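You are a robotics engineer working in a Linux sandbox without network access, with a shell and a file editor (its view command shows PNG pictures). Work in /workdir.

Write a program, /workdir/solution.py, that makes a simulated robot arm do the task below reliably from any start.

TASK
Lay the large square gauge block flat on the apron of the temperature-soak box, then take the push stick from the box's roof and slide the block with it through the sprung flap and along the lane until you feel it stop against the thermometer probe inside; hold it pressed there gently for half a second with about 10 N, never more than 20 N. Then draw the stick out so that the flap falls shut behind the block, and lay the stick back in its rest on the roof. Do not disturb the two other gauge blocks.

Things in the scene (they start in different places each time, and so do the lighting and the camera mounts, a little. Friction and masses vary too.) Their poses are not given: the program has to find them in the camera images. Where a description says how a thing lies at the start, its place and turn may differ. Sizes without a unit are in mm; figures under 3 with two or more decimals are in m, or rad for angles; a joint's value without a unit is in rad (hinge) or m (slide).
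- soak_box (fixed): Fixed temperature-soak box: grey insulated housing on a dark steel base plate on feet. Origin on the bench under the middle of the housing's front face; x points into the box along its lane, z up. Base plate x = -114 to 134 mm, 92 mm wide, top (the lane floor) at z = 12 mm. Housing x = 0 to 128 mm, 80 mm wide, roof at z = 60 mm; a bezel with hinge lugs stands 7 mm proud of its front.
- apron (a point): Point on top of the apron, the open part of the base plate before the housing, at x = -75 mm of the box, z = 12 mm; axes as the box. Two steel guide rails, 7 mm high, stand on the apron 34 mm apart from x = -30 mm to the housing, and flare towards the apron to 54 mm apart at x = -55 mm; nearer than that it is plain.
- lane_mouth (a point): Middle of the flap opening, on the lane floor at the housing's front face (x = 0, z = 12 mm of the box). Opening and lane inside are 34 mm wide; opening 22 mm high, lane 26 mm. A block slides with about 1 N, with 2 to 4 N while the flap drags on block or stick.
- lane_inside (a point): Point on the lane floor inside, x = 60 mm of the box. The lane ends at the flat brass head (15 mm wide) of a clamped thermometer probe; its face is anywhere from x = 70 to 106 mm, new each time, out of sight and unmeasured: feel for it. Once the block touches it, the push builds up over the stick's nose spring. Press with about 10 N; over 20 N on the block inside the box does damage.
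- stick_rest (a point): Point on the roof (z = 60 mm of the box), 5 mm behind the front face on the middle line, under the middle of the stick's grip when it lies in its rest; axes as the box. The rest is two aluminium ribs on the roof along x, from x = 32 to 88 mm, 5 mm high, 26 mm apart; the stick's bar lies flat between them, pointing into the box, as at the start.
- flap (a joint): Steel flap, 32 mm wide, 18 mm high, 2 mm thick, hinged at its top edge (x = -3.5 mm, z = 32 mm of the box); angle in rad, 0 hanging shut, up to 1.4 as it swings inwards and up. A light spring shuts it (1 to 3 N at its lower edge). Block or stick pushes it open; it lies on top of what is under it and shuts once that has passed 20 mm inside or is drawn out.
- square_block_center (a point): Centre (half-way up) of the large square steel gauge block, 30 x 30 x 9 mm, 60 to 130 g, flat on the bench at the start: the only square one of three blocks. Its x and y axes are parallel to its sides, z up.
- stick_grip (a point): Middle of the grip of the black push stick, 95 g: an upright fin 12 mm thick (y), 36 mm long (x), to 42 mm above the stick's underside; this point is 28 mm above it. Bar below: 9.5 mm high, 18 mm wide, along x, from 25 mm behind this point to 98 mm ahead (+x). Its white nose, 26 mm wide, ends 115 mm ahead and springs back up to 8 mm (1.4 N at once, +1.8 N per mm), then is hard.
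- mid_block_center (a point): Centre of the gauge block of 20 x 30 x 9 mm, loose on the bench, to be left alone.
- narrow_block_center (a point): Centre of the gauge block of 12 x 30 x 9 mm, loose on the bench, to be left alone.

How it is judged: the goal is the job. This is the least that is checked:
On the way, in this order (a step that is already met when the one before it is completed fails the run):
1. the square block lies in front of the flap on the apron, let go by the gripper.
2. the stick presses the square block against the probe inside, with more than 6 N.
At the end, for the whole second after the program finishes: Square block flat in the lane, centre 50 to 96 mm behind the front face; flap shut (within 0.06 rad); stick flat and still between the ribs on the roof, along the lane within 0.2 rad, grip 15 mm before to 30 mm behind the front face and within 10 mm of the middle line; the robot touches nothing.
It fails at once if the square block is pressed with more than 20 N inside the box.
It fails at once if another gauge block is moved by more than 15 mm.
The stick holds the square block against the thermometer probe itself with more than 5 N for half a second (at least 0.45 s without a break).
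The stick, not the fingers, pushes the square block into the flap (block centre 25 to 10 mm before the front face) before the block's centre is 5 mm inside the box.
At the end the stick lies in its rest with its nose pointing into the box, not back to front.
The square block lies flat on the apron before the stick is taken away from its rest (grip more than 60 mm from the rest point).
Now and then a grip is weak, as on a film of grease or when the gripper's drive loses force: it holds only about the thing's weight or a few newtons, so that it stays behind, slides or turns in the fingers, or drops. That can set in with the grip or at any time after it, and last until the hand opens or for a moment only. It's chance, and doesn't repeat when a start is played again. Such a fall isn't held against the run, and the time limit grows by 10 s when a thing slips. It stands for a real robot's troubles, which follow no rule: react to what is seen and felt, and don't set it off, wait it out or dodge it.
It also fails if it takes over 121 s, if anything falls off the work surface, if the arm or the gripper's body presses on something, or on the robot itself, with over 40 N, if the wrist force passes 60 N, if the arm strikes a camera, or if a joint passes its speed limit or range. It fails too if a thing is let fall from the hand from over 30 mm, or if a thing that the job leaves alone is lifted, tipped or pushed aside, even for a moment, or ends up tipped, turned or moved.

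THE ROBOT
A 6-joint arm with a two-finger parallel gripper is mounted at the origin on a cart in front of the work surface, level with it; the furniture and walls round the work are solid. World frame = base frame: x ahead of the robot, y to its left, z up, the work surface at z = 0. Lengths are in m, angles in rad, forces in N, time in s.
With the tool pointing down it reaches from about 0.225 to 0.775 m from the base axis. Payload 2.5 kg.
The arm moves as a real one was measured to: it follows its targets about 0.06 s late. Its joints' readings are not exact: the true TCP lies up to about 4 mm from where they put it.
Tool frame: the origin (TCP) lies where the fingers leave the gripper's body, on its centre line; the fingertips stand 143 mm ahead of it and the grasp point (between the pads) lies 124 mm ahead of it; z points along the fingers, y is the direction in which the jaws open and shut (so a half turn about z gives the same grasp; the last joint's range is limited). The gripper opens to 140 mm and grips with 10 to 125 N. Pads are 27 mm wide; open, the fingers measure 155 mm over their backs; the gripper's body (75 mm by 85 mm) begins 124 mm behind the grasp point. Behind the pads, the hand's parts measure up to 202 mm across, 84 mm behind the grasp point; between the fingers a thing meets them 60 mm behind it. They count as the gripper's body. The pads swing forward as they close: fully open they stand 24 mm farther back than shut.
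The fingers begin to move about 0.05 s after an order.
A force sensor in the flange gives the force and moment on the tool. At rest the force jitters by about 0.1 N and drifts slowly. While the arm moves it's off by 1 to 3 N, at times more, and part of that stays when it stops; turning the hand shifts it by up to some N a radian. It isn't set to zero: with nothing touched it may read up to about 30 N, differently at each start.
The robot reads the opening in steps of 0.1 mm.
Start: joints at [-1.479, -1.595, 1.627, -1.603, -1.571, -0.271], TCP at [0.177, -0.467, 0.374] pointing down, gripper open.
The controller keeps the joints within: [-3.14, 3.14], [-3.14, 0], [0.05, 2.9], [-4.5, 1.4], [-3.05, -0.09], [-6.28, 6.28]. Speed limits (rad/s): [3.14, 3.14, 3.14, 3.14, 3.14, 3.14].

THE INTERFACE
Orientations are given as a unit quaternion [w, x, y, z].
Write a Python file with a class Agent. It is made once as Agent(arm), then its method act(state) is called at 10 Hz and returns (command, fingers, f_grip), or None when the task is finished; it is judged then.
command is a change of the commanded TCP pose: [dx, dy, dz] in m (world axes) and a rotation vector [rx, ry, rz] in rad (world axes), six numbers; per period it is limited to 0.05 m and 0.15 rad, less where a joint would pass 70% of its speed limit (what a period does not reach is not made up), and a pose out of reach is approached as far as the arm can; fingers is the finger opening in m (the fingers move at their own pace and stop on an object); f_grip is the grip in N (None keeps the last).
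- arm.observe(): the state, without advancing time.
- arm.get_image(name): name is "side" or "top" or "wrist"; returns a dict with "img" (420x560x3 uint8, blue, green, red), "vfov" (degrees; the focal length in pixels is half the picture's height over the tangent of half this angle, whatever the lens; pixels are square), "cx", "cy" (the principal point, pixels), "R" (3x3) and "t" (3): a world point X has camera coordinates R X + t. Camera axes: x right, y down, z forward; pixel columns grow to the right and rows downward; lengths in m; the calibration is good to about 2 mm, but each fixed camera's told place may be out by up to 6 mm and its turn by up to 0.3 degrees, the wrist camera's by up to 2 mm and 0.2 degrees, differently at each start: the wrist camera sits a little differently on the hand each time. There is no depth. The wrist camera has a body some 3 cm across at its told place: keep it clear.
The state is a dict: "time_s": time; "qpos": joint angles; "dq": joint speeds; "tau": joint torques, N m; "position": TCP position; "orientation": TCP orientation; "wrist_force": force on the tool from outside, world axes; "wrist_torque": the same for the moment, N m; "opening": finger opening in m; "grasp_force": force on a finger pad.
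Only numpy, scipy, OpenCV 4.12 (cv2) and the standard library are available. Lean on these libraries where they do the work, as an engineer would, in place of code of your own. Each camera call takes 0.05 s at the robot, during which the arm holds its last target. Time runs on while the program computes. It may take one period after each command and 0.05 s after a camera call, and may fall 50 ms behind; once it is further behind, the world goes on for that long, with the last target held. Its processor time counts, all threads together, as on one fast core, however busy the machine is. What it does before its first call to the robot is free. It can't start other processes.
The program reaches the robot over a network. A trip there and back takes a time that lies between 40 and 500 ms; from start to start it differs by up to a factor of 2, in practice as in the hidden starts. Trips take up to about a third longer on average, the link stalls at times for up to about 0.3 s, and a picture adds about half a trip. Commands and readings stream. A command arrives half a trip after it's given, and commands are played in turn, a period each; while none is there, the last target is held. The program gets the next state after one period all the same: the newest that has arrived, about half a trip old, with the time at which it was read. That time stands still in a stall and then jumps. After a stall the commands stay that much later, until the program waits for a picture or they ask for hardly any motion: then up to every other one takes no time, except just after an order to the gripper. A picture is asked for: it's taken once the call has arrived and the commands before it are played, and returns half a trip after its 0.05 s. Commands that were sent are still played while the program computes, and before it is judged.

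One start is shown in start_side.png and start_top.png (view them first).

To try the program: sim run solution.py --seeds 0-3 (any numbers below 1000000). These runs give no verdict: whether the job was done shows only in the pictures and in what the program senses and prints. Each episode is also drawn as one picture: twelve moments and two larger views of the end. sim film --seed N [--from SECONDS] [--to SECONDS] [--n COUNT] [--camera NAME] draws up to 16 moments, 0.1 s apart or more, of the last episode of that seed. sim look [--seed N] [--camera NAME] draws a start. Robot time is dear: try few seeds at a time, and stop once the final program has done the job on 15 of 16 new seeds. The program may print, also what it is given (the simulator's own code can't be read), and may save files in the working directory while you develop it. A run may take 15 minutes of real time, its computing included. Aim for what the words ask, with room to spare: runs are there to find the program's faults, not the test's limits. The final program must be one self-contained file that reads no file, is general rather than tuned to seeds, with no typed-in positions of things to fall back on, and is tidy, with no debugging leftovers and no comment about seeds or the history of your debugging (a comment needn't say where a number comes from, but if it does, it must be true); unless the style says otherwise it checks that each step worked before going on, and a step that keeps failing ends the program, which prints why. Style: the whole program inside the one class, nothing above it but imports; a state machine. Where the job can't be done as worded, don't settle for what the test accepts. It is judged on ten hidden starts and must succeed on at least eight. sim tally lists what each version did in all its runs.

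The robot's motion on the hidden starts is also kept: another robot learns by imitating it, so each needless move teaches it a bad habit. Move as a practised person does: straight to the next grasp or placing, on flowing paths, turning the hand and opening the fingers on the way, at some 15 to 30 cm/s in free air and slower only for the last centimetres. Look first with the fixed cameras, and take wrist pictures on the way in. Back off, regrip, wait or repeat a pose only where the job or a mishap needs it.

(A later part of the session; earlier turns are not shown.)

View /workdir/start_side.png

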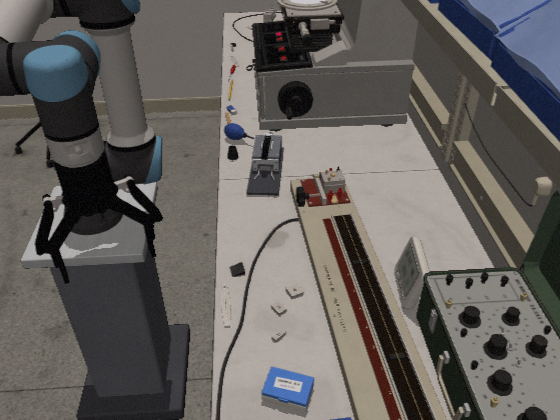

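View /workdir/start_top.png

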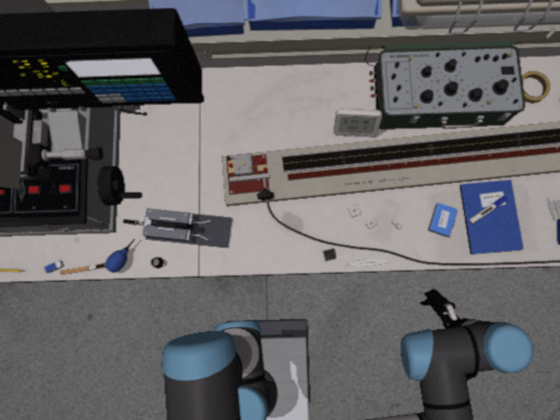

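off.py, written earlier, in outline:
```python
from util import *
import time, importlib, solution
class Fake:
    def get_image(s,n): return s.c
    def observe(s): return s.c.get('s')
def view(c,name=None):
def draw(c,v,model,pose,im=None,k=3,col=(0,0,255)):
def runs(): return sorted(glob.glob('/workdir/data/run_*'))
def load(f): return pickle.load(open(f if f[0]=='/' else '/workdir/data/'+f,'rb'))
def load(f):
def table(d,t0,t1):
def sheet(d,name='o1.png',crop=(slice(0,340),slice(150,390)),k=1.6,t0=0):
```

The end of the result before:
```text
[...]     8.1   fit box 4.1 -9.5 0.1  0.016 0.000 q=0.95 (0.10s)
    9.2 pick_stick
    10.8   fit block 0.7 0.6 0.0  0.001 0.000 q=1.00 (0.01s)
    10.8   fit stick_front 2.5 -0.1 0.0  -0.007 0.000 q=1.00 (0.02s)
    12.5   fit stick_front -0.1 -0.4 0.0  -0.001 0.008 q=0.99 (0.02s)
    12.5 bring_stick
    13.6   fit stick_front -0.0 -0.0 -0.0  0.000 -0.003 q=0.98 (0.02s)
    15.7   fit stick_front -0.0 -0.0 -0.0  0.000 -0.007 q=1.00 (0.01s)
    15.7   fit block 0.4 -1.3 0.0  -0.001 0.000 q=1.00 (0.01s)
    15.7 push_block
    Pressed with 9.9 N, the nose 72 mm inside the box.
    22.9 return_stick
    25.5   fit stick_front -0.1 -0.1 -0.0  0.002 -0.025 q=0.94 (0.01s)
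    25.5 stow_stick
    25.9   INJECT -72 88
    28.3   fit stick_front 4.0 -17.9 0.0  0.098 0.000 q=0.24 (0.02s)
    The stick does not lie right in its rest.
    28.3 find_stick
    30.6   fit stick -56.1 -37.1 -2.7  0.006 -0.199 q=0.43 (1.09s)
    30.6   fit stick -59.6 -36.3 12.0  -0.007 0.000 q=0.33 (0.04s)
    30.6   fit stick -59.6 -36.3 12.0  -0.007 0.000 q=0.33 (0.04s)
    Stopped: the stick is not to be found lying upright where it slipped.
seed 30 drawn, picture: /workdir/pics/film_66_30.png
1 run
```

```bash
cd /workdir && python3 -c "
from off import *
R=[('run_1799223455.6556.pkl',16,24.5),('run_1799223455.6000.pkl',13,24),('run_1799223455.8693.pkl',28,42),('run_1799223455.9386.pkl',25,31)]
rows=[]
for f,a,b in R:
    d=load(f); ims=[]
    for c in d['pic']:
        if c['name']=='wrist' and a<=c['s']['time_s']<=b:
            im=cv2.resize((255*(c['img'][0:360,170:370]/255)**.7).astype('u1'),None,fx=1.3,fy=1.3); cv2.putText(im,'%.1f'%c['s']['time_s'],(4,20),0,.7,(0,0,255),2); ims.append(im)
    ims+=[ims[0]*0]*8; rows.append(np.hstack(ims[:8]))
cv2.imwrite('o1.png',np.vstack(rows))
table(load(R[0][0]),18.6,21.6);print()
table(load(R[1][0]),13.4,17)
"
```

View /workdir/o1.png

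```text
18.63 cmd  -203.7   -7.9   17.6  at  -205.0   -8.1   31.1  F   0.0   0.0   0.0  M  0.00  0.00  0.00  op  44.0/ 44 g  0.0
18.73 cmd  -203.7   -7.9   17.6  at  -204.4   -8.0   24.9  F   0.6   0.8  -0.0  M  0.01 -0.02 -0.00  op  44.0/  0 g  0.0
18.83 cmd  -203.7   -7.9   17.6  at  -204.0   -7.9   20.6  F   0.6   1.0  -0.1  M  0.01 -0.02  0.01  op  44.0/  0 g  0.0
18.93 cmd  -203.7   -7.9   17.6  at  -203.8   -7.8   18.4  F   0.7   1.4   0.3  M  0.03 -0.01  0.00  op  44.0/  0 g  0.0
19.03 cmd  -203.7   -7.9   17.9  at  -203.7   -7.8   17.6  F   0.3   1.3   0.0  M  0.02 -0.01  0.01  op  30.0/  0 g  0.0
19.44 cmd  -203.7   -7.9   20.5  at  -203.7   -7.9   17.7  F   0.4   1.1  -0.3  M -0.03 -0.04 -0.00  op  11.6/  0 g  8.3
19.53 cmd  -203.7   -7.9   28.1  at  -203.7   -7.9   17.6  F   0.8   1.2   0.0  M -0.02 -0.04 -0.01  op  11.7/  0 g  7.8
19.64 cmd  -203.7   -7.9   38.5  at  -203.7   -7.8   17.8  F   0.3   1.6  -1.0  M -0.02  0.00  0.00  op  11.7/  0 g  7.8
19.74 cmd  -203.7   -7.9   46.1  at  -203.7   -7.7   19.9  F   0.2   1.0  -1.8  M -0.03  0.03 -0.01  op  11.7/  0 g  7.7
19.85 cmd  -203.7   -7.9   48.8  at  -203.8   -7.7   27.0  F   0.3   1.5  -1.5  M  0.02  0.01 -0.00  op  11.7/  0 g  7.2
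19.95 cmd  -203.7   -7.9   49.0  at  -203.7   -7.8   36.9  F   1.4   0.8  -0.6  M  0.07 -0.18 -0.01  op  11.6/  0 g  6.8
20.05 cmd  -203.7   -7.9   48.9  at  -203.7   -7.9   44.9  F   0.9   0.8  -0.4  M  0.07 -0.17 -0.02  op  10.3/ 11 g 32.2
20.44 cmd  -203.7   -7.9   47.6  at  -203.7   -7.8   48.9  F   0.5   1.2  -1.4  M  0.07 -0.14 -0.03  op  10.3/ 11 g 32.2
20.53 cmd  -203.7   -7.9   44.1  at  -203.7   -7.8   49.0  F   0.3   1.4  -1.4  M  0.07 -0.15 -0.02  op  10.3/ 11 g 32.2
20.63 cmd  -203.8   -7.9   39.3  at  -203.7   -7.8   48.9  F   1.0   1.0  -1.3  M  0.08 -0.16 -0.02  op  11.3/ 11 g 13.6
20.74 cmd  -203.8   -7.9   34.3  at  -203.7   -7.8   47.8  F   0.8   1.2  -0.4  M  0.09 -0.20 -0.02  op  11.3/ 11 g 13.6
20.84 cmd  -203.8   -7.9   29.4  at  -203.7   -7.8   44.7  F   0.5   1.4  -0.7  M  0.07 -0.14 -0.02  op  11.3/ 11 g 13.6
20.93 cmd  -203.9   -7.9   24.6  at  -203.7   -8.0   40.8  F   0.1   1.1   1.9  M  0.08 -0.19 -0.01  op  11.3/ 11 g 13.8
21.04 cmd  -203.9   -7.9   21.1  at  -203.9   -8.0   35.5  F   0.1   1.4   2.1  M  0.07 -0.13 -0.01  op  11.3/ 11 g 13.9
21.14 cmd  -203.9   -7.9   19.7  at  -203.9   -8.1   30.6  F  -0.4   1.0   1.8  M  0.06 -0.03  0.00  op  11.3/ 11 g 13.9
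21.24 cmd  -203.9   -7.9   19.6  at  -204.2   -8.6   26.6  F   0.9  10.8  33.6  M  3.45 -0.94  0.21  op  11.3/ 11 g 17.1
21.33 cmd  -203.9   -7.9   19.6  at  -204.6   -8.8   23.6  F  -1.7  11.1  34.9  M  3.82 -0.39  0.28  op  11.3/ 44 g 18.2
21.44 cmd  -203.9   -7.9   19.6  at  -204.8   -8.8   21.6  F  -1.7  11.3  36.4  M  3.99 -0.27  0.32  op  11.3/ 44 g 19.0
21.54 cmd  -203.9   -7.9   19.9  at  -204.9   -8.8   21.3  F  -1.5  11.4  37.8  M  4.16 -0.28  0.33  op  11.3/ 44 g 19.1

13.49 cmd   -50.4    0.0   88.0  at     2.0    0.1   87.9  F   0.0   0.0   0.0  M  0.00  0.00  0.00  op  10.9/  0 g 27.4
13.60 cmd   -76.6    0.0   88.0  at    -0.6    0.1   87.9  F   0.6  -0.6   0.5  M -0.00 -0.10 -0.00  op  10.9/  0 g 25.0
13.69 cmd  -102.7    0.0   88.0  at    -9.8    0.1   87.9  F   1.5   0.8   0.2  M -0.01 -0.24 -0.00  op  10.9/  0 g 25.0
13.80 cmd  -128.1    0.0   87.1  at   -32.1   -0.0   87.9  F   0.4  -0.3   1.9  M  0.05 -0.12  0.02  op  11.9/  0 g 25.0
13.90 cmd  -150.2    0.0   82.5  at   -57.8   -0.1   88.0  F  -0.6   0.6   0.2  M  0.10 -0.03  0.04  op  12.0/  0 g 25.0
13.99 cmd  -168.9    0.0   74.1  at   -81.8   -0.1   87.9  F   0.0   0.1   1.4  M  0.03 -0.03  0.02  op  12.0/  0 g 25.0
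14.10 cmd  -186.7    0.0   64.7  at  -109.9   -0.2   87.7  F  -0.2   0.6   1.5  M -0.02 -0.05  0.00  op  12.0/  0 g 25.0
14.19 cmd  -203.2    0.0   55.3  at  -132.4   -0.3   86.1  F   0.0  -1.2   0.4  M -0.01 -0.02 -0.00  op  12.0/  0 g 25.0
14.28 cmd  -213.3    0.0   46.4  at  -152.3   -0.3   81.4  F   0.7   0.1   1.7  M -0.02  0.00  0.01  op  12.0/  0 g 25.0
14.40 cmd  -215.9    0.0   38.3  at  -174.0   -0.1   71.4  F   0.2  -0.3   1.5  M -0.02 -0.08 -0.00  op  12.0/  0 g 25.0
14.49 cmd  -216.0    0.0   32.4  at  -189.9   -0.1   62.8  F  -1.2   0.3   0.1  M -0.01 -0.05  0.00  op  12.0/  0 g 25.0
14.60 cmd  -216.0    0.0   30.2  at  -206.0   -0.0   52.7  F  -1.3   0.9   0.3  M -0.03  0.03  0.00  op  12.0/  0 g 25.0
14.70 cmd  -216.0    0.0   30.0  at  -214.0    0.0   44.0  F  -0.9   0.2   0.8  M -0.00  0.05 -0.00  op  12.0/  0 g 25.0
14.80 cmd  -216.0    0.0   30.5  at  -216.0    0.1   36.6  F  -0.9  -0.1   0.1  M -0.02  0.06  0.00  op  12.0/  0 g 25.0
15.27 cmd  -216.0    0.0   35.9  at  -216.0   -0.0   30.1  F  -0.2  -0.1   2.0  M  0.11 -0.02 -0.01  op  12.0/  0 g 25.0
15.38 cmd  -216.0    0.0   50.0  at  -216.0    0.0   30.0  F  -0.3  -0.1   2.0  M  0.11 -0.02 -0.01  op  12.0/  0 g 25.0
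15.47 cmd  -216.0    0.0   68.0  at  -216.0    0.1   30.2  F   0.1  -0.5   0.8  M -0.02 -0.03 -0.01  op  12.0/  0 g 25.0
15.57 cmd  -216.0    0.0   82.1  at  -215.9    0.2   32.4  F  -0.4   0.4   0.9  M  0.01 -0.05 -0.01  op  12.0/  0 g 25.0
15.68 cmd  -216.0    0.0   87.5  at  -215.9    0.4   40.9  F   0.5   0.2   0.4  M  0.02 -0.05 -0.00  op  12.0/  0 g 25.0
15.77 cmd  -216.0    0.0   88.0  at  -215.9    0.2   54.9  F   0.3   0.2   0.0  M  0.01 -0.04  0.00  op  12.0/  0 g 25.0
15.87 cmd  -215.9    0.0   88.0  at  -216.0   -0.2   71.9  F  -0.0  -0.9  -0.5  M -0.00 -0.03 -0.01  op  12.0/ 13 g 25.0
16.32 cmd  -214.5    0.0   87.9  at  -216.0   -0.0   88.0  F  -0.2  -0.5   1.0  M -0.04 -0.01 -0.01  op  12.0/ 13 g 25.0
16.43 cmd  -211.0    0.0   87.7  at  -216.0    0.0   88.0  F  -0.2  -0.5   0.7  M -0.04  0.00 -0.01  op  12.0/ 13 g 25.0
16.52 cmd  -206.1    0.0   87.5  at  -215.9   -0.0   88.0  F  -0.2  -0.4   0.7  M -0.02 -0.00 -0.01  op  12.0/ 13 g 25.0
16.63 cmd  -201.2    0.0   87.3  at  -215.2    0.0   87.9  F  -0.6  -0.0   0.7  M  0.00  0.02 -0.01  op  12.0/ 13 g 25.0
16.72 cmd  -196.2    0.0   87.0  at  -213.5    0.0   87.9  F  -1.2  -0.3   0.4  M  0.01  0.03 -0.02  op  12.0/ 13 g 25.0
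16.82 cmd  -191.2    0.0   86.8  at  -209.6    0.0   87.6  F  -0.9  -0.8   1.0  M  0.00  0.03 -0.01  op  12.0/ 13 g 25.0
16.92 cmd  -186.3    0.0   86.5  at  -205.2    0.0   87.4  F  -0.2  -0.7   0.3  M  0.00  0.01 -0.01  op  12.0/ 13 g 25.0
```

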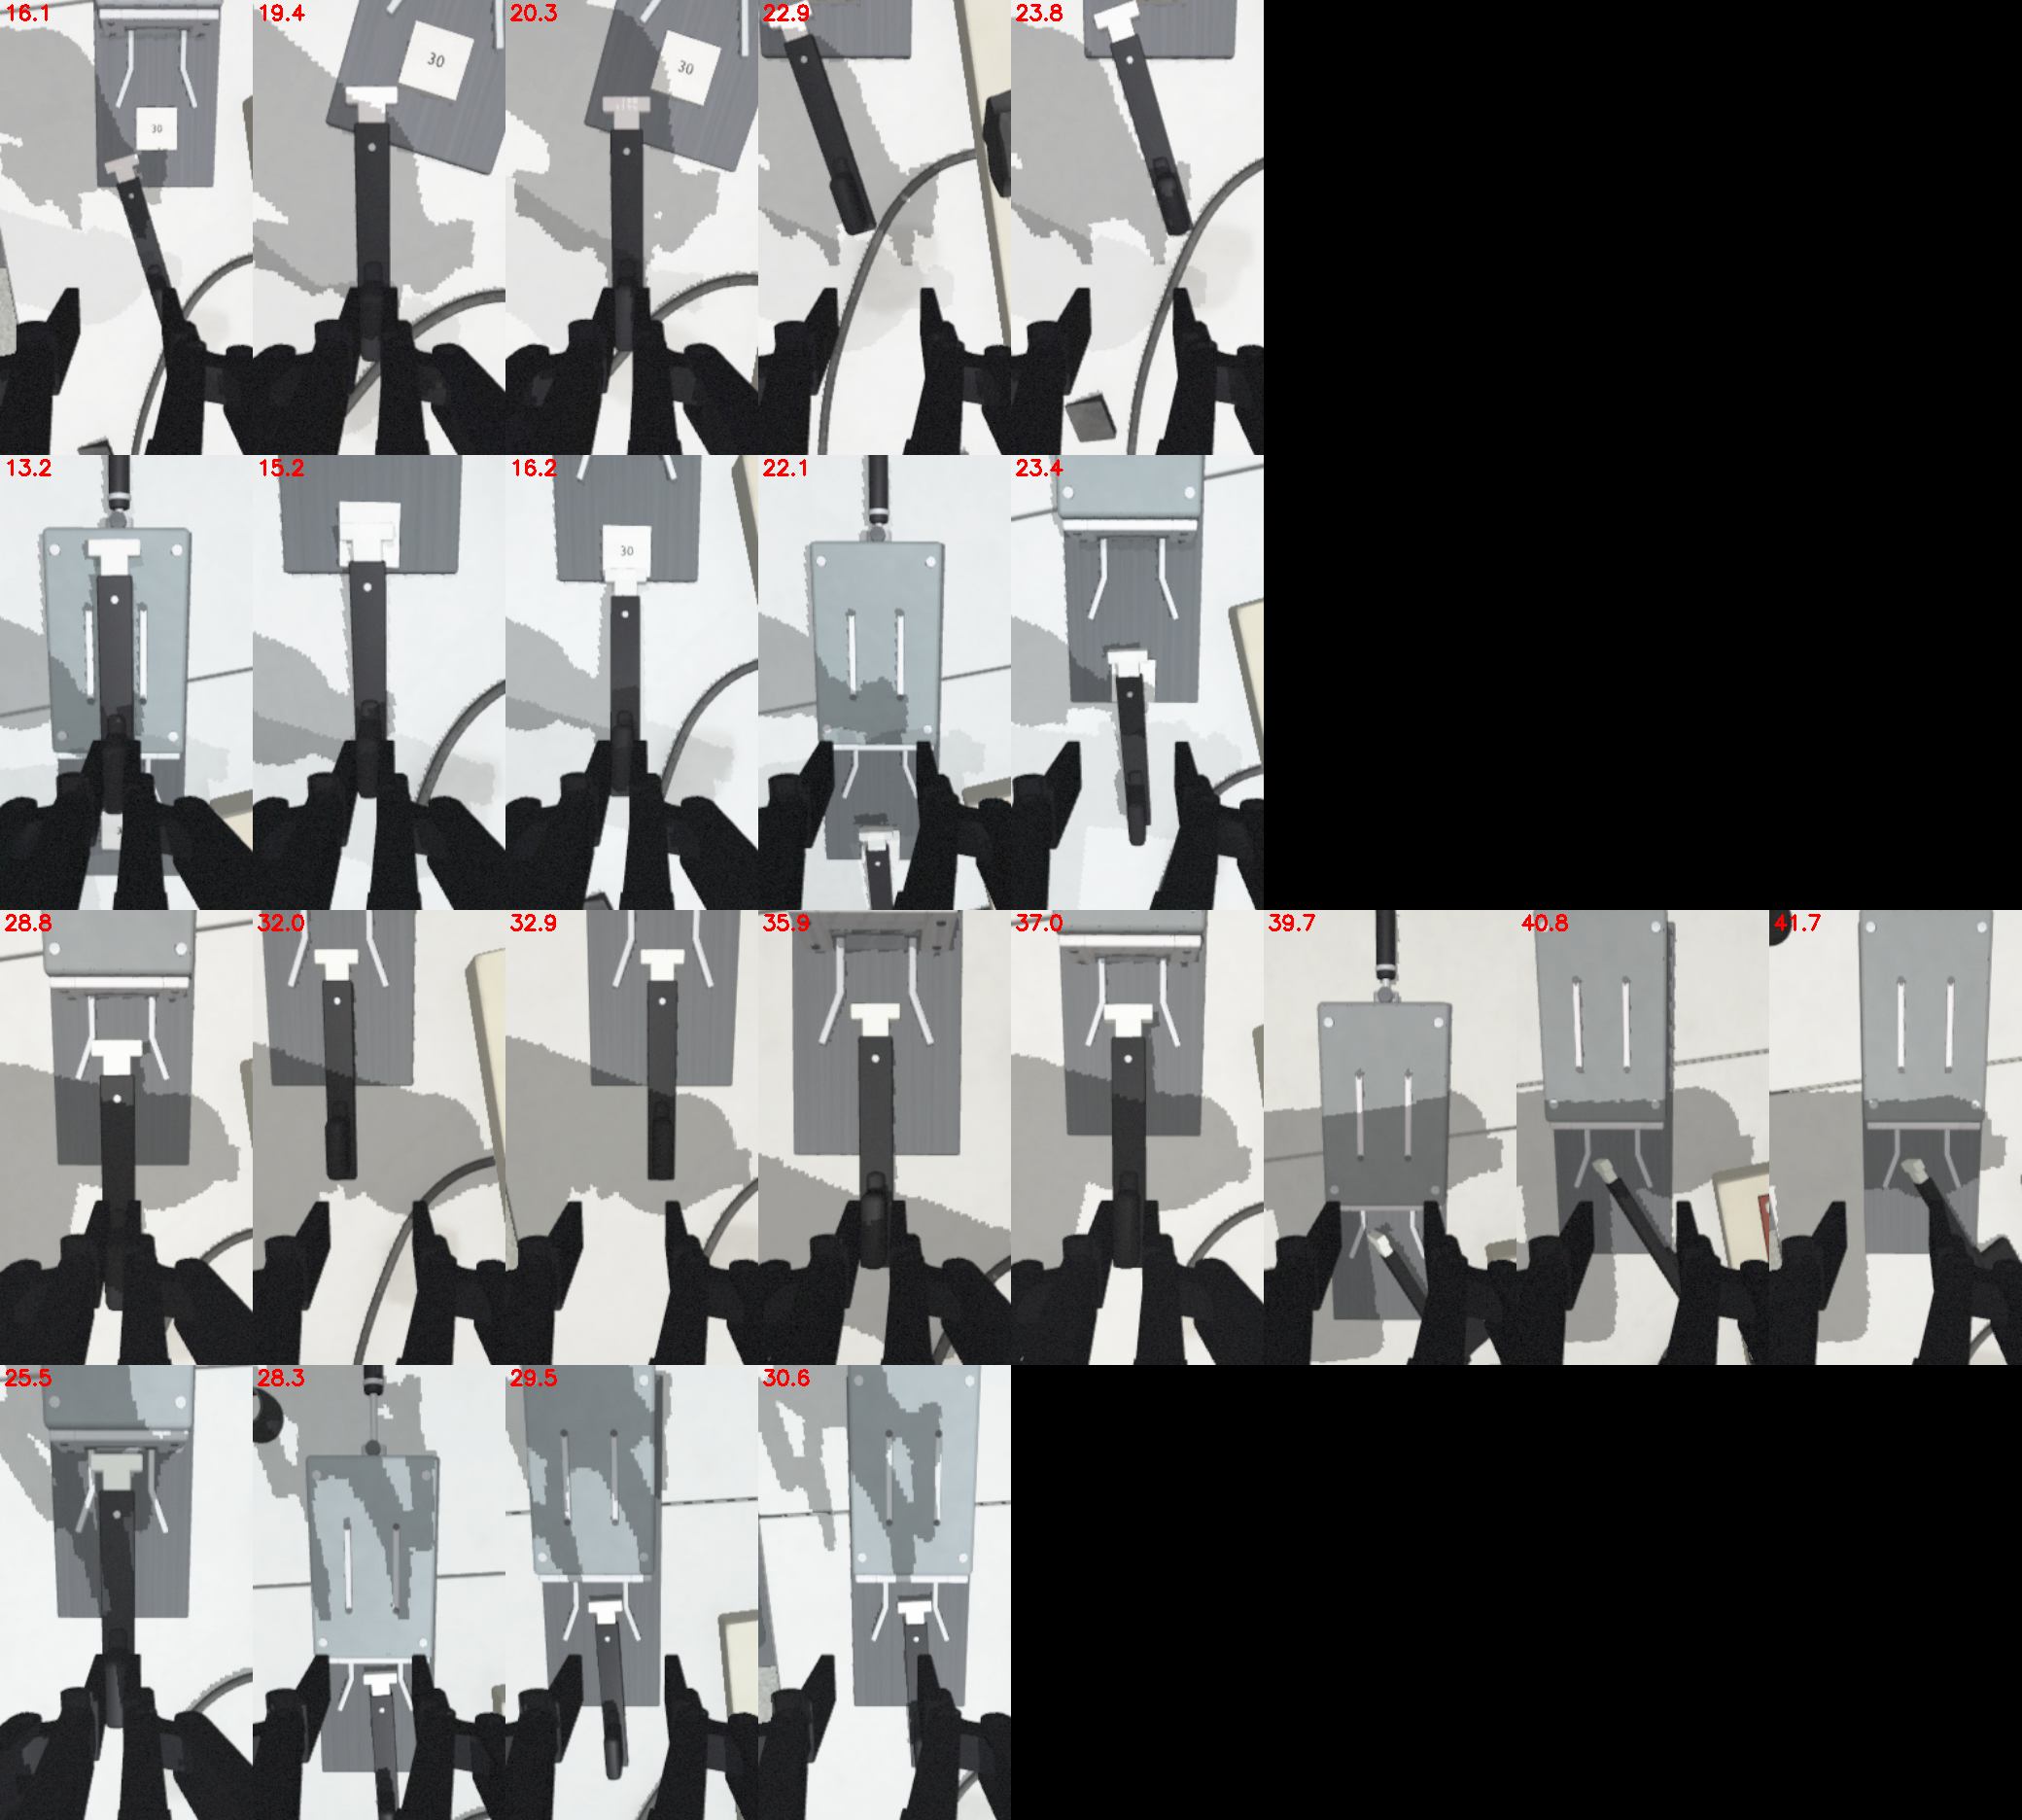

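```bash
cd /workdir && python3 -c "
from off import *
d=load('run_1799223455.8693.pkl'); table(d,15.9,18.3);print(); table(d,21.2,23);print(); table(d,26.4,30.8)
" | cut -c1-125
```

```text
15.91 cmd  -126.8    0.0   30.0  at  -147.0    0.0   30.0  F   0.0   0.0   0.0  M  0.00  0.00  0.00  op   9.6/  0 g 60.6
16.00 cmd  -120.7    0.0   30.0  at  -141.5   -0.0   30.0  F   0.1   0.0  -0.6  M -0.02  0.09 -0.01  op   9.6/  0 g 60.6
16.10 cmd  -114.7    0.0   30.0  at  -135.5   -0.0   30.0  F   0.4   0.3  -0.5  M -0.01 -0.06 -0.01  op   9.6/  0 g 60.6
16.21 cmd  -108.6    0.0   30.0  at  -128.7    0.0   30.0  F   1.2   0.2  -0.9  M -0.02 -0.35 -0.01  op   9.6/  0 g 25.0
16.31 cmd  -102.5    0.0   30.0  at  -122.7   -0.0   30.0  F   1.1  -0.1  -0.4  M -0.01 -0.35 -0.01  op   9.6/  0 g 25.0
16.42 cmd   -96.5    0.0   30.0  at  -116.1    0.0   30.0  F   2.4   0.7  -0.2  M  0.02 -0.52  0.01  op  12.0/  0 g 25.0
16.51 cmd   -90.5    0.0   30.0  at  -110.5   -0.0   30.0  F   2.1  -0.1   0.1  M -0.01 -0.37 -0.00  op  12.0/  0 g 25.0
16.61 cmd   -85.4    0.0   30.0  at  -104.5   -0.0   30.0  F   1.4  -0.7  -0.3  M  0.02 -0.39 -0.01  op  12.0/  0 g 25.0
16.72 cmd   -82.2   -0.0   30.0  at   -97.9   -0.0   30.0  F   1.3   0.0   0.1  M  0.01 -0.41 -0.01  op  12.0/  0 g 25.0
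16.81 cmd   -80.1    0.0   30.0  at   -92.4   -0.0   30.0  F   2.0  -0.4   0.1  M  0.02 -0.50 -0.01  op  12.0/  0 g 25.0
16.91 cmd   -78.6    0.0   30.0  at   -87.0    0.0   30.0  F   2.1  -0.4   0.9  M  0.03 -0.57 -0.02  op  12.0/  0 g 25.0
17.02 cmd   -78.0    0.0   30.0  at   -82.9   -0.0   30.0  F   3.6  -1.1   0.3  M -0.01 -0.80 -0.01  op  12.0/  0 g 25.0
17.11 cmd   -78.0    0.0   30.0  at   -80.7    0.0   30.0  F   2.9  -0.9   0.5  M -0.01 -0.78 -0.02  op  12.0/  0 g  0.0
17.21 cmd   -76.7    0.0   30.0  at   -79.0    0.0   30.0  F   2.9  -0.8   0.3  M -0.02 -0.78 -0.02  op  12.0/  0 g  0.0
17.31 cmd   -76.7    0.0   29.9  at   -78.2    0.0   30.0  F   2.6  -0.9   0.5  M -0.01 -0.78 -0.02  op   0.3/  0 g  0.0
17.41 cmd   -77.1    0.0   29.2  at   -78.0   -0.0   30.0  F   2.2  -0.7   0.2  M -0.01 -0.74 -0.02  op   0.0/  0 g  0.0
17.52 cmd   -77.8    0.0   27.8  at   -77.0   -0.0   30.0  F   2.8  -0.5   0.3  M -0.01 -0.81 -0.01  op   0.0/  0 g  0.0
17.62 cmd   -78.2    0.0   27.1  at   -76.7    0.0   29.9  F   2.3  -0.2   0.4  M -0.01 -0.77 -0.01  op   0.0/  0 g  0.0
17.71 cmd   -78.2    0.0   27.0  at   -77.0   -0.0   29.4  F   2.5  -0.2   0.4  M -0.02 -0.77 -0.01  op   0.0/  0 g  0.0
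17.81 cmd   -78.2    0.0   27.0  at   -77.6   -0.0   28.3  F   2.2  -0.5   0.4  M -0.02 -0.76 -0.02  op   0.0/ 44 g  0.0
17.92 cmd   -78.2    0.0   27.0  at   -78.1    0.0   27.3  F   2.5  -0.5   0.5  M -0.02 -0.75 -0.01  op   0.0/ 44 g  0.0
18.01 cmd   -78.2    0.0   27.3  at   -78.2    0.0   27.0  F   2.7  -0.5   0.6  M -0.02 -0.76 -0.01  op   0.0/ 44 g  0.0
18.12 cmd   -78.2    0.0   31.0  at   -78.2   -0.0   27.0  F   2.7  -0.4   0.4  M -0.02 -0.76 -0.01  op  18.2/ 44 g  0.0
18.22 cmd   -78.2    0.0   40.8  at   -78.2    0.0   27.0  F   2.8  -0.3   0.4  M -0.02 -0.76 -0.01  op  42.4/ 44 g  0.0

21.29 cmd   -96.0   -0.5   27.1  at   -95.9   -0.5   39.2  F   0.0   0.0   0.0  M  0.00  0.00  0.00  op  44.0/ 44 g  0.0
21.39 cmd   -96.0   -0.5   27.0  at   -95.9   -0.5   33.6  F  -0.3  -0.4   0.2  M  0.01  0.00 -0.00  op  44.0/ 44 g  0.0
21.49 cmd   -96.0   -0.5   27.0  at   -95.9   -0.6   29.7  F  -0.5  -0.7   0.8  M  0.01 -0.01 -0.00  op  44.0/  0 g  0.0
21.52 cmd   -96.0   -0.5   27.0  at   -95.9   -0.5   28.7  F  -0.1  -0.2   0.3  M  0.02  0.00  0.01  op  44.0/  0 g  0.0
21.69 cmd   -96.0   -0.5   27.0  at   -95.9   -0.5   27.0  F   0.1  -0.3   0.7  M  0.01 -0.00  0.00  op  44.0/  0 g  0.0
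21.78 cmd   -96.0   -0.5   27.1  at   -95.9   -0.6   27.0  F   0.1  -0.5   0.8  M  0.01  0.00  0.01  op  39.9/  0 g  0.0
22.24 cmd   -95.7   -0.4   28.1  at   -96.0   -0.7   27.1  F   0.0  -0.7   1.6  M  0.01  0.03  0.00  op  10.7/  0 g 27.3
22.33 cmd   -94.0   -0.1   29.5  at   -96.0   -0.8   27.2  F  -0.2  -0.2   3.1  M  0.09  0.01  0.01  op   9.5/  0 g 56.0
22.44 cmd   -90.4   -0.0   30.0  at   -96.0   -0.7   27.3  F  -0.0  -0.8   0.5  M -0.08  0.05 -0.00  op   9.5/  0 g 55.8
22.54 cmd   -86.3    0.0   30.0  at   -95.7   -0.3   27.9  F  -1.5  -0.4  -0.6  M -0.00  0.35  0.00  op   9.5/  0 g 55.7
22.62 cmd   -83.0    0.0   30.0  at   -94.8   -0.1   28.8  F  -1.1  -0.7  -0.7  M  0.03  0.41  0.00  op   9.5/  0 g 55.6
22.73 cmd   -82.3    0.0   30.0  at   -91.6   -0.0   29.8  F  -0.9  -0.2  -0.3  M  0.03  0.43 -0.00  op   9.5/  0 g 55.6
22.83 cmd   -82.0    0.0   30.0  at   -87.7    0.1   29.9  F  -2.0  -0.0  -2.0  M -0.01  0.77  0.00  op   9.5/  0 g 55.6
22.93 cmd   -80.2    0.0   30.0  at   -84.1    0.2   29.8  F  -0.7  -1.2  -2.8  M -0.00  0.36 -0.01  op   9.5/  0 g 55.5

26.43 cmd   -46.5    0.0   30.0  at   -48.0    0.0   29.9  F   0.0   0.0   0.0  M  0.00  0.00  0.00  op   9.5/  0 g 55.7
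26.53 cmd   -46.7    0.0   30.0  at   -48.0    0.0   29.9  F  -0.4   0.4  -0.2  M  0.01  0.06 -0.00  op   9.5/  0 g 55.7
26.62 cmd   -48.9    0.0   30.0  at   -47.9    0.0   29.9  F  -0.3   0.2  -0.2  M  0.01  0.08 -0.01  op   9.5/  0 g 55.7
26.73 cmd   -54.8    0.0   30.0  at   -47.9   -0.0   29.9  F  -0.3   0.2  -0.0  M  0.01  0.12 -0.00  op   9.5/  0 g 55.7
26.82 cmd   -62.7    0.0   30.0  at   -47.9   -0.0   30.0  F   0.1   0.1  -0.3  M -0.02 -0.04 -0.02  op   9.5/  0 g 55.7
26.94 cmd   -70.8    0.0   30.0  at   -49.3    0.0   29.9  F   4.1  -0.4  -1.7  M -0.15 -1.12 -0.04  op   9.5/  0 g 55.6
27.03 cmd   -78.6    0.0   30.0  at   -53.0    0.1   29.8  F  10.0   0.0  -3.8  M -0.23 -3.04 -0.08  op   9.5/  0 g 55.4
27.14 cmd   -85.2    0.0   30.0  at   -60.3    0.3   29.7  F  10.6  -0.5  -4.0  M -0.23 -3.54 -0.08  op   9.5/  0 g 55.4
27.23 cmd   -89.9    0.0   30.0  at   -67.6    0.3   29.7  F  11.2  -0.7  -4.1  M -0.23 -3.49 -0.08  op   9.5/  0 g 55.4
27.34 cmd   -94.0    0.0   30.0  at   -76.2    0.3   29.7  F  11.1  -0.5  -3.9  M -0.22 -3.47 -0.06  op   9.5/  0 g 55.4
27.44 cmd   -98.0    0.0   30.0  at   -83.1    0.3   29.7  F  11.1  -0.6  -4.4  M -0.22 -3.35 -0.07  op   9.5/  0 g 55.4
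27.53 cmd  -102.1    0.0   30.0  at   -88.2    0.3   29.8  F  10.0  -0.1  -2.7  M -0.23 -3.04 -0.07  op   9.5/  0 g 55.5
27.64 cmd  -107.2    0.0   30.0  at   -93.0    0.2   29.8  F   9.4  -0.4  -2.8  M -0.22 -2.94 -0.07  op   9.5/  0 g 55.5
27.73 cmd  -115.1    0.0   30.0  at   -96.7    0.2   29.9  F   9.6  -0.3  -2.3  M -0.22 -2.89 -0.07  op   9.5/  0 g 55.5
27.83 cmd  -124.4    0.0   30.8  at  -100.7    0.1   29.9  F   9.2  -0.2  -1.7  M -0.21 -3.02 -0.07  op   9.5/  0 g 55.5
27.94 cmd  -130.9    0.0   37.2  at  -105.7    0.1   29.9  F  11.2  -0.2  -1.2  M -0.22 -3.54 -0.07  op   9.5/  0 g 55.6
28.03 cmd  -132.9    0.0   51.7  at  -112.0    0.0   29.9  F  11.0  -0.7  -1.1  M -0.22 -3.50 -0.07  op   9.5/  0 g 55.6
28.14 cmd  -133.0    0.0   69.2  at  -121.5    0.1   30.5  F  10.3  -0.5  -1.9  M -0.26 -3.43 -0.07  op   9.5/  0 g 55.6
28.23 cmd  -133.0    0.0   82.5  at  -128.4    0.3   34.5  F  10.3  -0.7  -1.5  M -0.24 -3.47 -0.07  op   9.5/  0 g 55.6
28.33 cmd  -133.0    0.0   87.6  at  -132.2    0.3   45.8  F   9.8  -0.8  -2.0  M -0.23 -3.45 -0.07  op   9.5/  0 g 55.6
28.43 cmd  -133.0    0.0   88.0  at  -133.0    0.1   62.3  F  12.0   0.2  -1.7  M -0.21 -3.48 -0.07  op   9.5/  0 g 55.6
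28.53 cmd  -133.0    0.0   87.9  at  -133.1   -0.2   77.5  F  10.9   0.2  -1.0  M -0.18 -3.48 -0.06  op   9.5/ 11 g 55.6
28.95 cmd  -133.0    0.0   86.6  at  -133.0    0.1   87.9  F  11.0  -0.4  -1.8  M -0.22 -3.48 -0.07  op   9.5/ 11 g 55.6
29.04 cmd  -133.0    0.0   83.1  at  -133.0    0.1   87.9  F  10.7  -0.2  -1.7  M -0.22 -3.48 -0.07  op   9.5/ 11 g 55.6
29.14 cmd  -133.0    0.0   78.2  at  -133.0    0.0   87.9  F  10.9  -0.1  -1.4  M -0.21 -3.48 -0.07  op  11.4/ 11 g 13.2
29.24 cmd  -133.0    0.0   73.3  at  -133.0    0.0   86.9  F  10.0  -0.3  -1.0  M -0.20 -3.48 -0.07  op  11.4/ 11 g 13.0
29.34 cmd  -133.0    0.0   68.4  at  -133.0   -0.0   84.1  F  10.3  -0.5  -1.1  M -0.21 -3.49 -0.08  op  11.4/ 11 g 13.0
29.43 cmd  -133.0    0.0   63.4  at  -133.0    0.0   80.1  F  10.4  -0.7  -1.9  M -0.22 -3.49 -0.07  op  11.4/ 11 g 13.0
29.54 cmd  -133.0    0.0   58.5  at  -133.0    0.1   74.7  F  10.8  -0.4  -1.1  M -0.21 -3.49 -0.07  op  11.4/ 11 g 13.0
29.64 cmd  -133.0    0.0   53.6  at  -133.0    0.1   69.8  F  10.4  -0.2  -1.3  M -0.22 -3.49 -0.07  op  11.4/ 11 g 13.0
29.74 cmd  -133.0    0.0   48.6  at  -133.0    0.1   64.8  F  10.7  -0.0  -1.2  M -0.21 -3.49 -0.08  op  11.4/ 11 g 13.0
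29.85 cmd  -133.0    0.0   43.7  at  -133.0    0.0   59.5  F  10.6  -0.2  -1.0  M -0.21 -3.49 -0.07  op  11.4/ 11 g 13.0
29.94 cmd  -133.0    0.0   38.8  at  -133.0    0.0   55.0  F  10.5   0.3  -1.1  M -0.21 -3.49 -0.07  op  11.4/ 11 g 13.0
30.05 cmd  -133.0    0.0   33.9  at  -133.0    0.0   49.6  F  10.5   0.4  -1.5  M -0.21 -3.49 -0.07  op  11.4/ 11 g 13.0
30.13 cmd  -133.0    0.0   30.4  at  -133.0    0.0   45.5  F  10.4  -0.6  -0.8  M -0.22 -3.49 -0.08  op  11.4/ 11 g 13.0
30.24 cmd  -133.0    0.0   29.1  at  -133.0    0.0   40.2  F  10.1  -0.5  -0.5  M -0.21 -3.50 -0.07  op  11.4/ 11 g 13.0
30.35 cmd  -133.0    0.0   29.0  at  -133.0    0.1   35.0  F  10.2  -0.8  -1.5  M -0.20 -3.49 -0.08  op  11.4/ 11 g 13.0
30.44 cmd  -133.0    0.0   29.0  at  -133.0    0.1   31.7  F   9.9  -0.1  -1.0  M -0.22 -3.49 -0.07  op  11.4/ 44 g 13.0
30.54 cmd  -133.0    0.0   29.0  at  -133.0    0.1   29.5  F  10.0  -0.5  -1.2  M -0.22 -3.50 -0.07  op  11.4/ 44 g 13.0
30.65 cmd  -133.0    0.0   29.3  at  -133.0    0.1   28.9  F  10.2  -0.1  -1.1  M -0.22 -3.49 -0.07  op  11.4/ 44 g 13.0
30.75 cmd  -133.0    0.0   33.0  at  -133.0    0.0   29.0  F  10.3  -0.3  -0.2  M -0.21 -3.51 -0.07  op  27.5/ 44 g  0.0
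```

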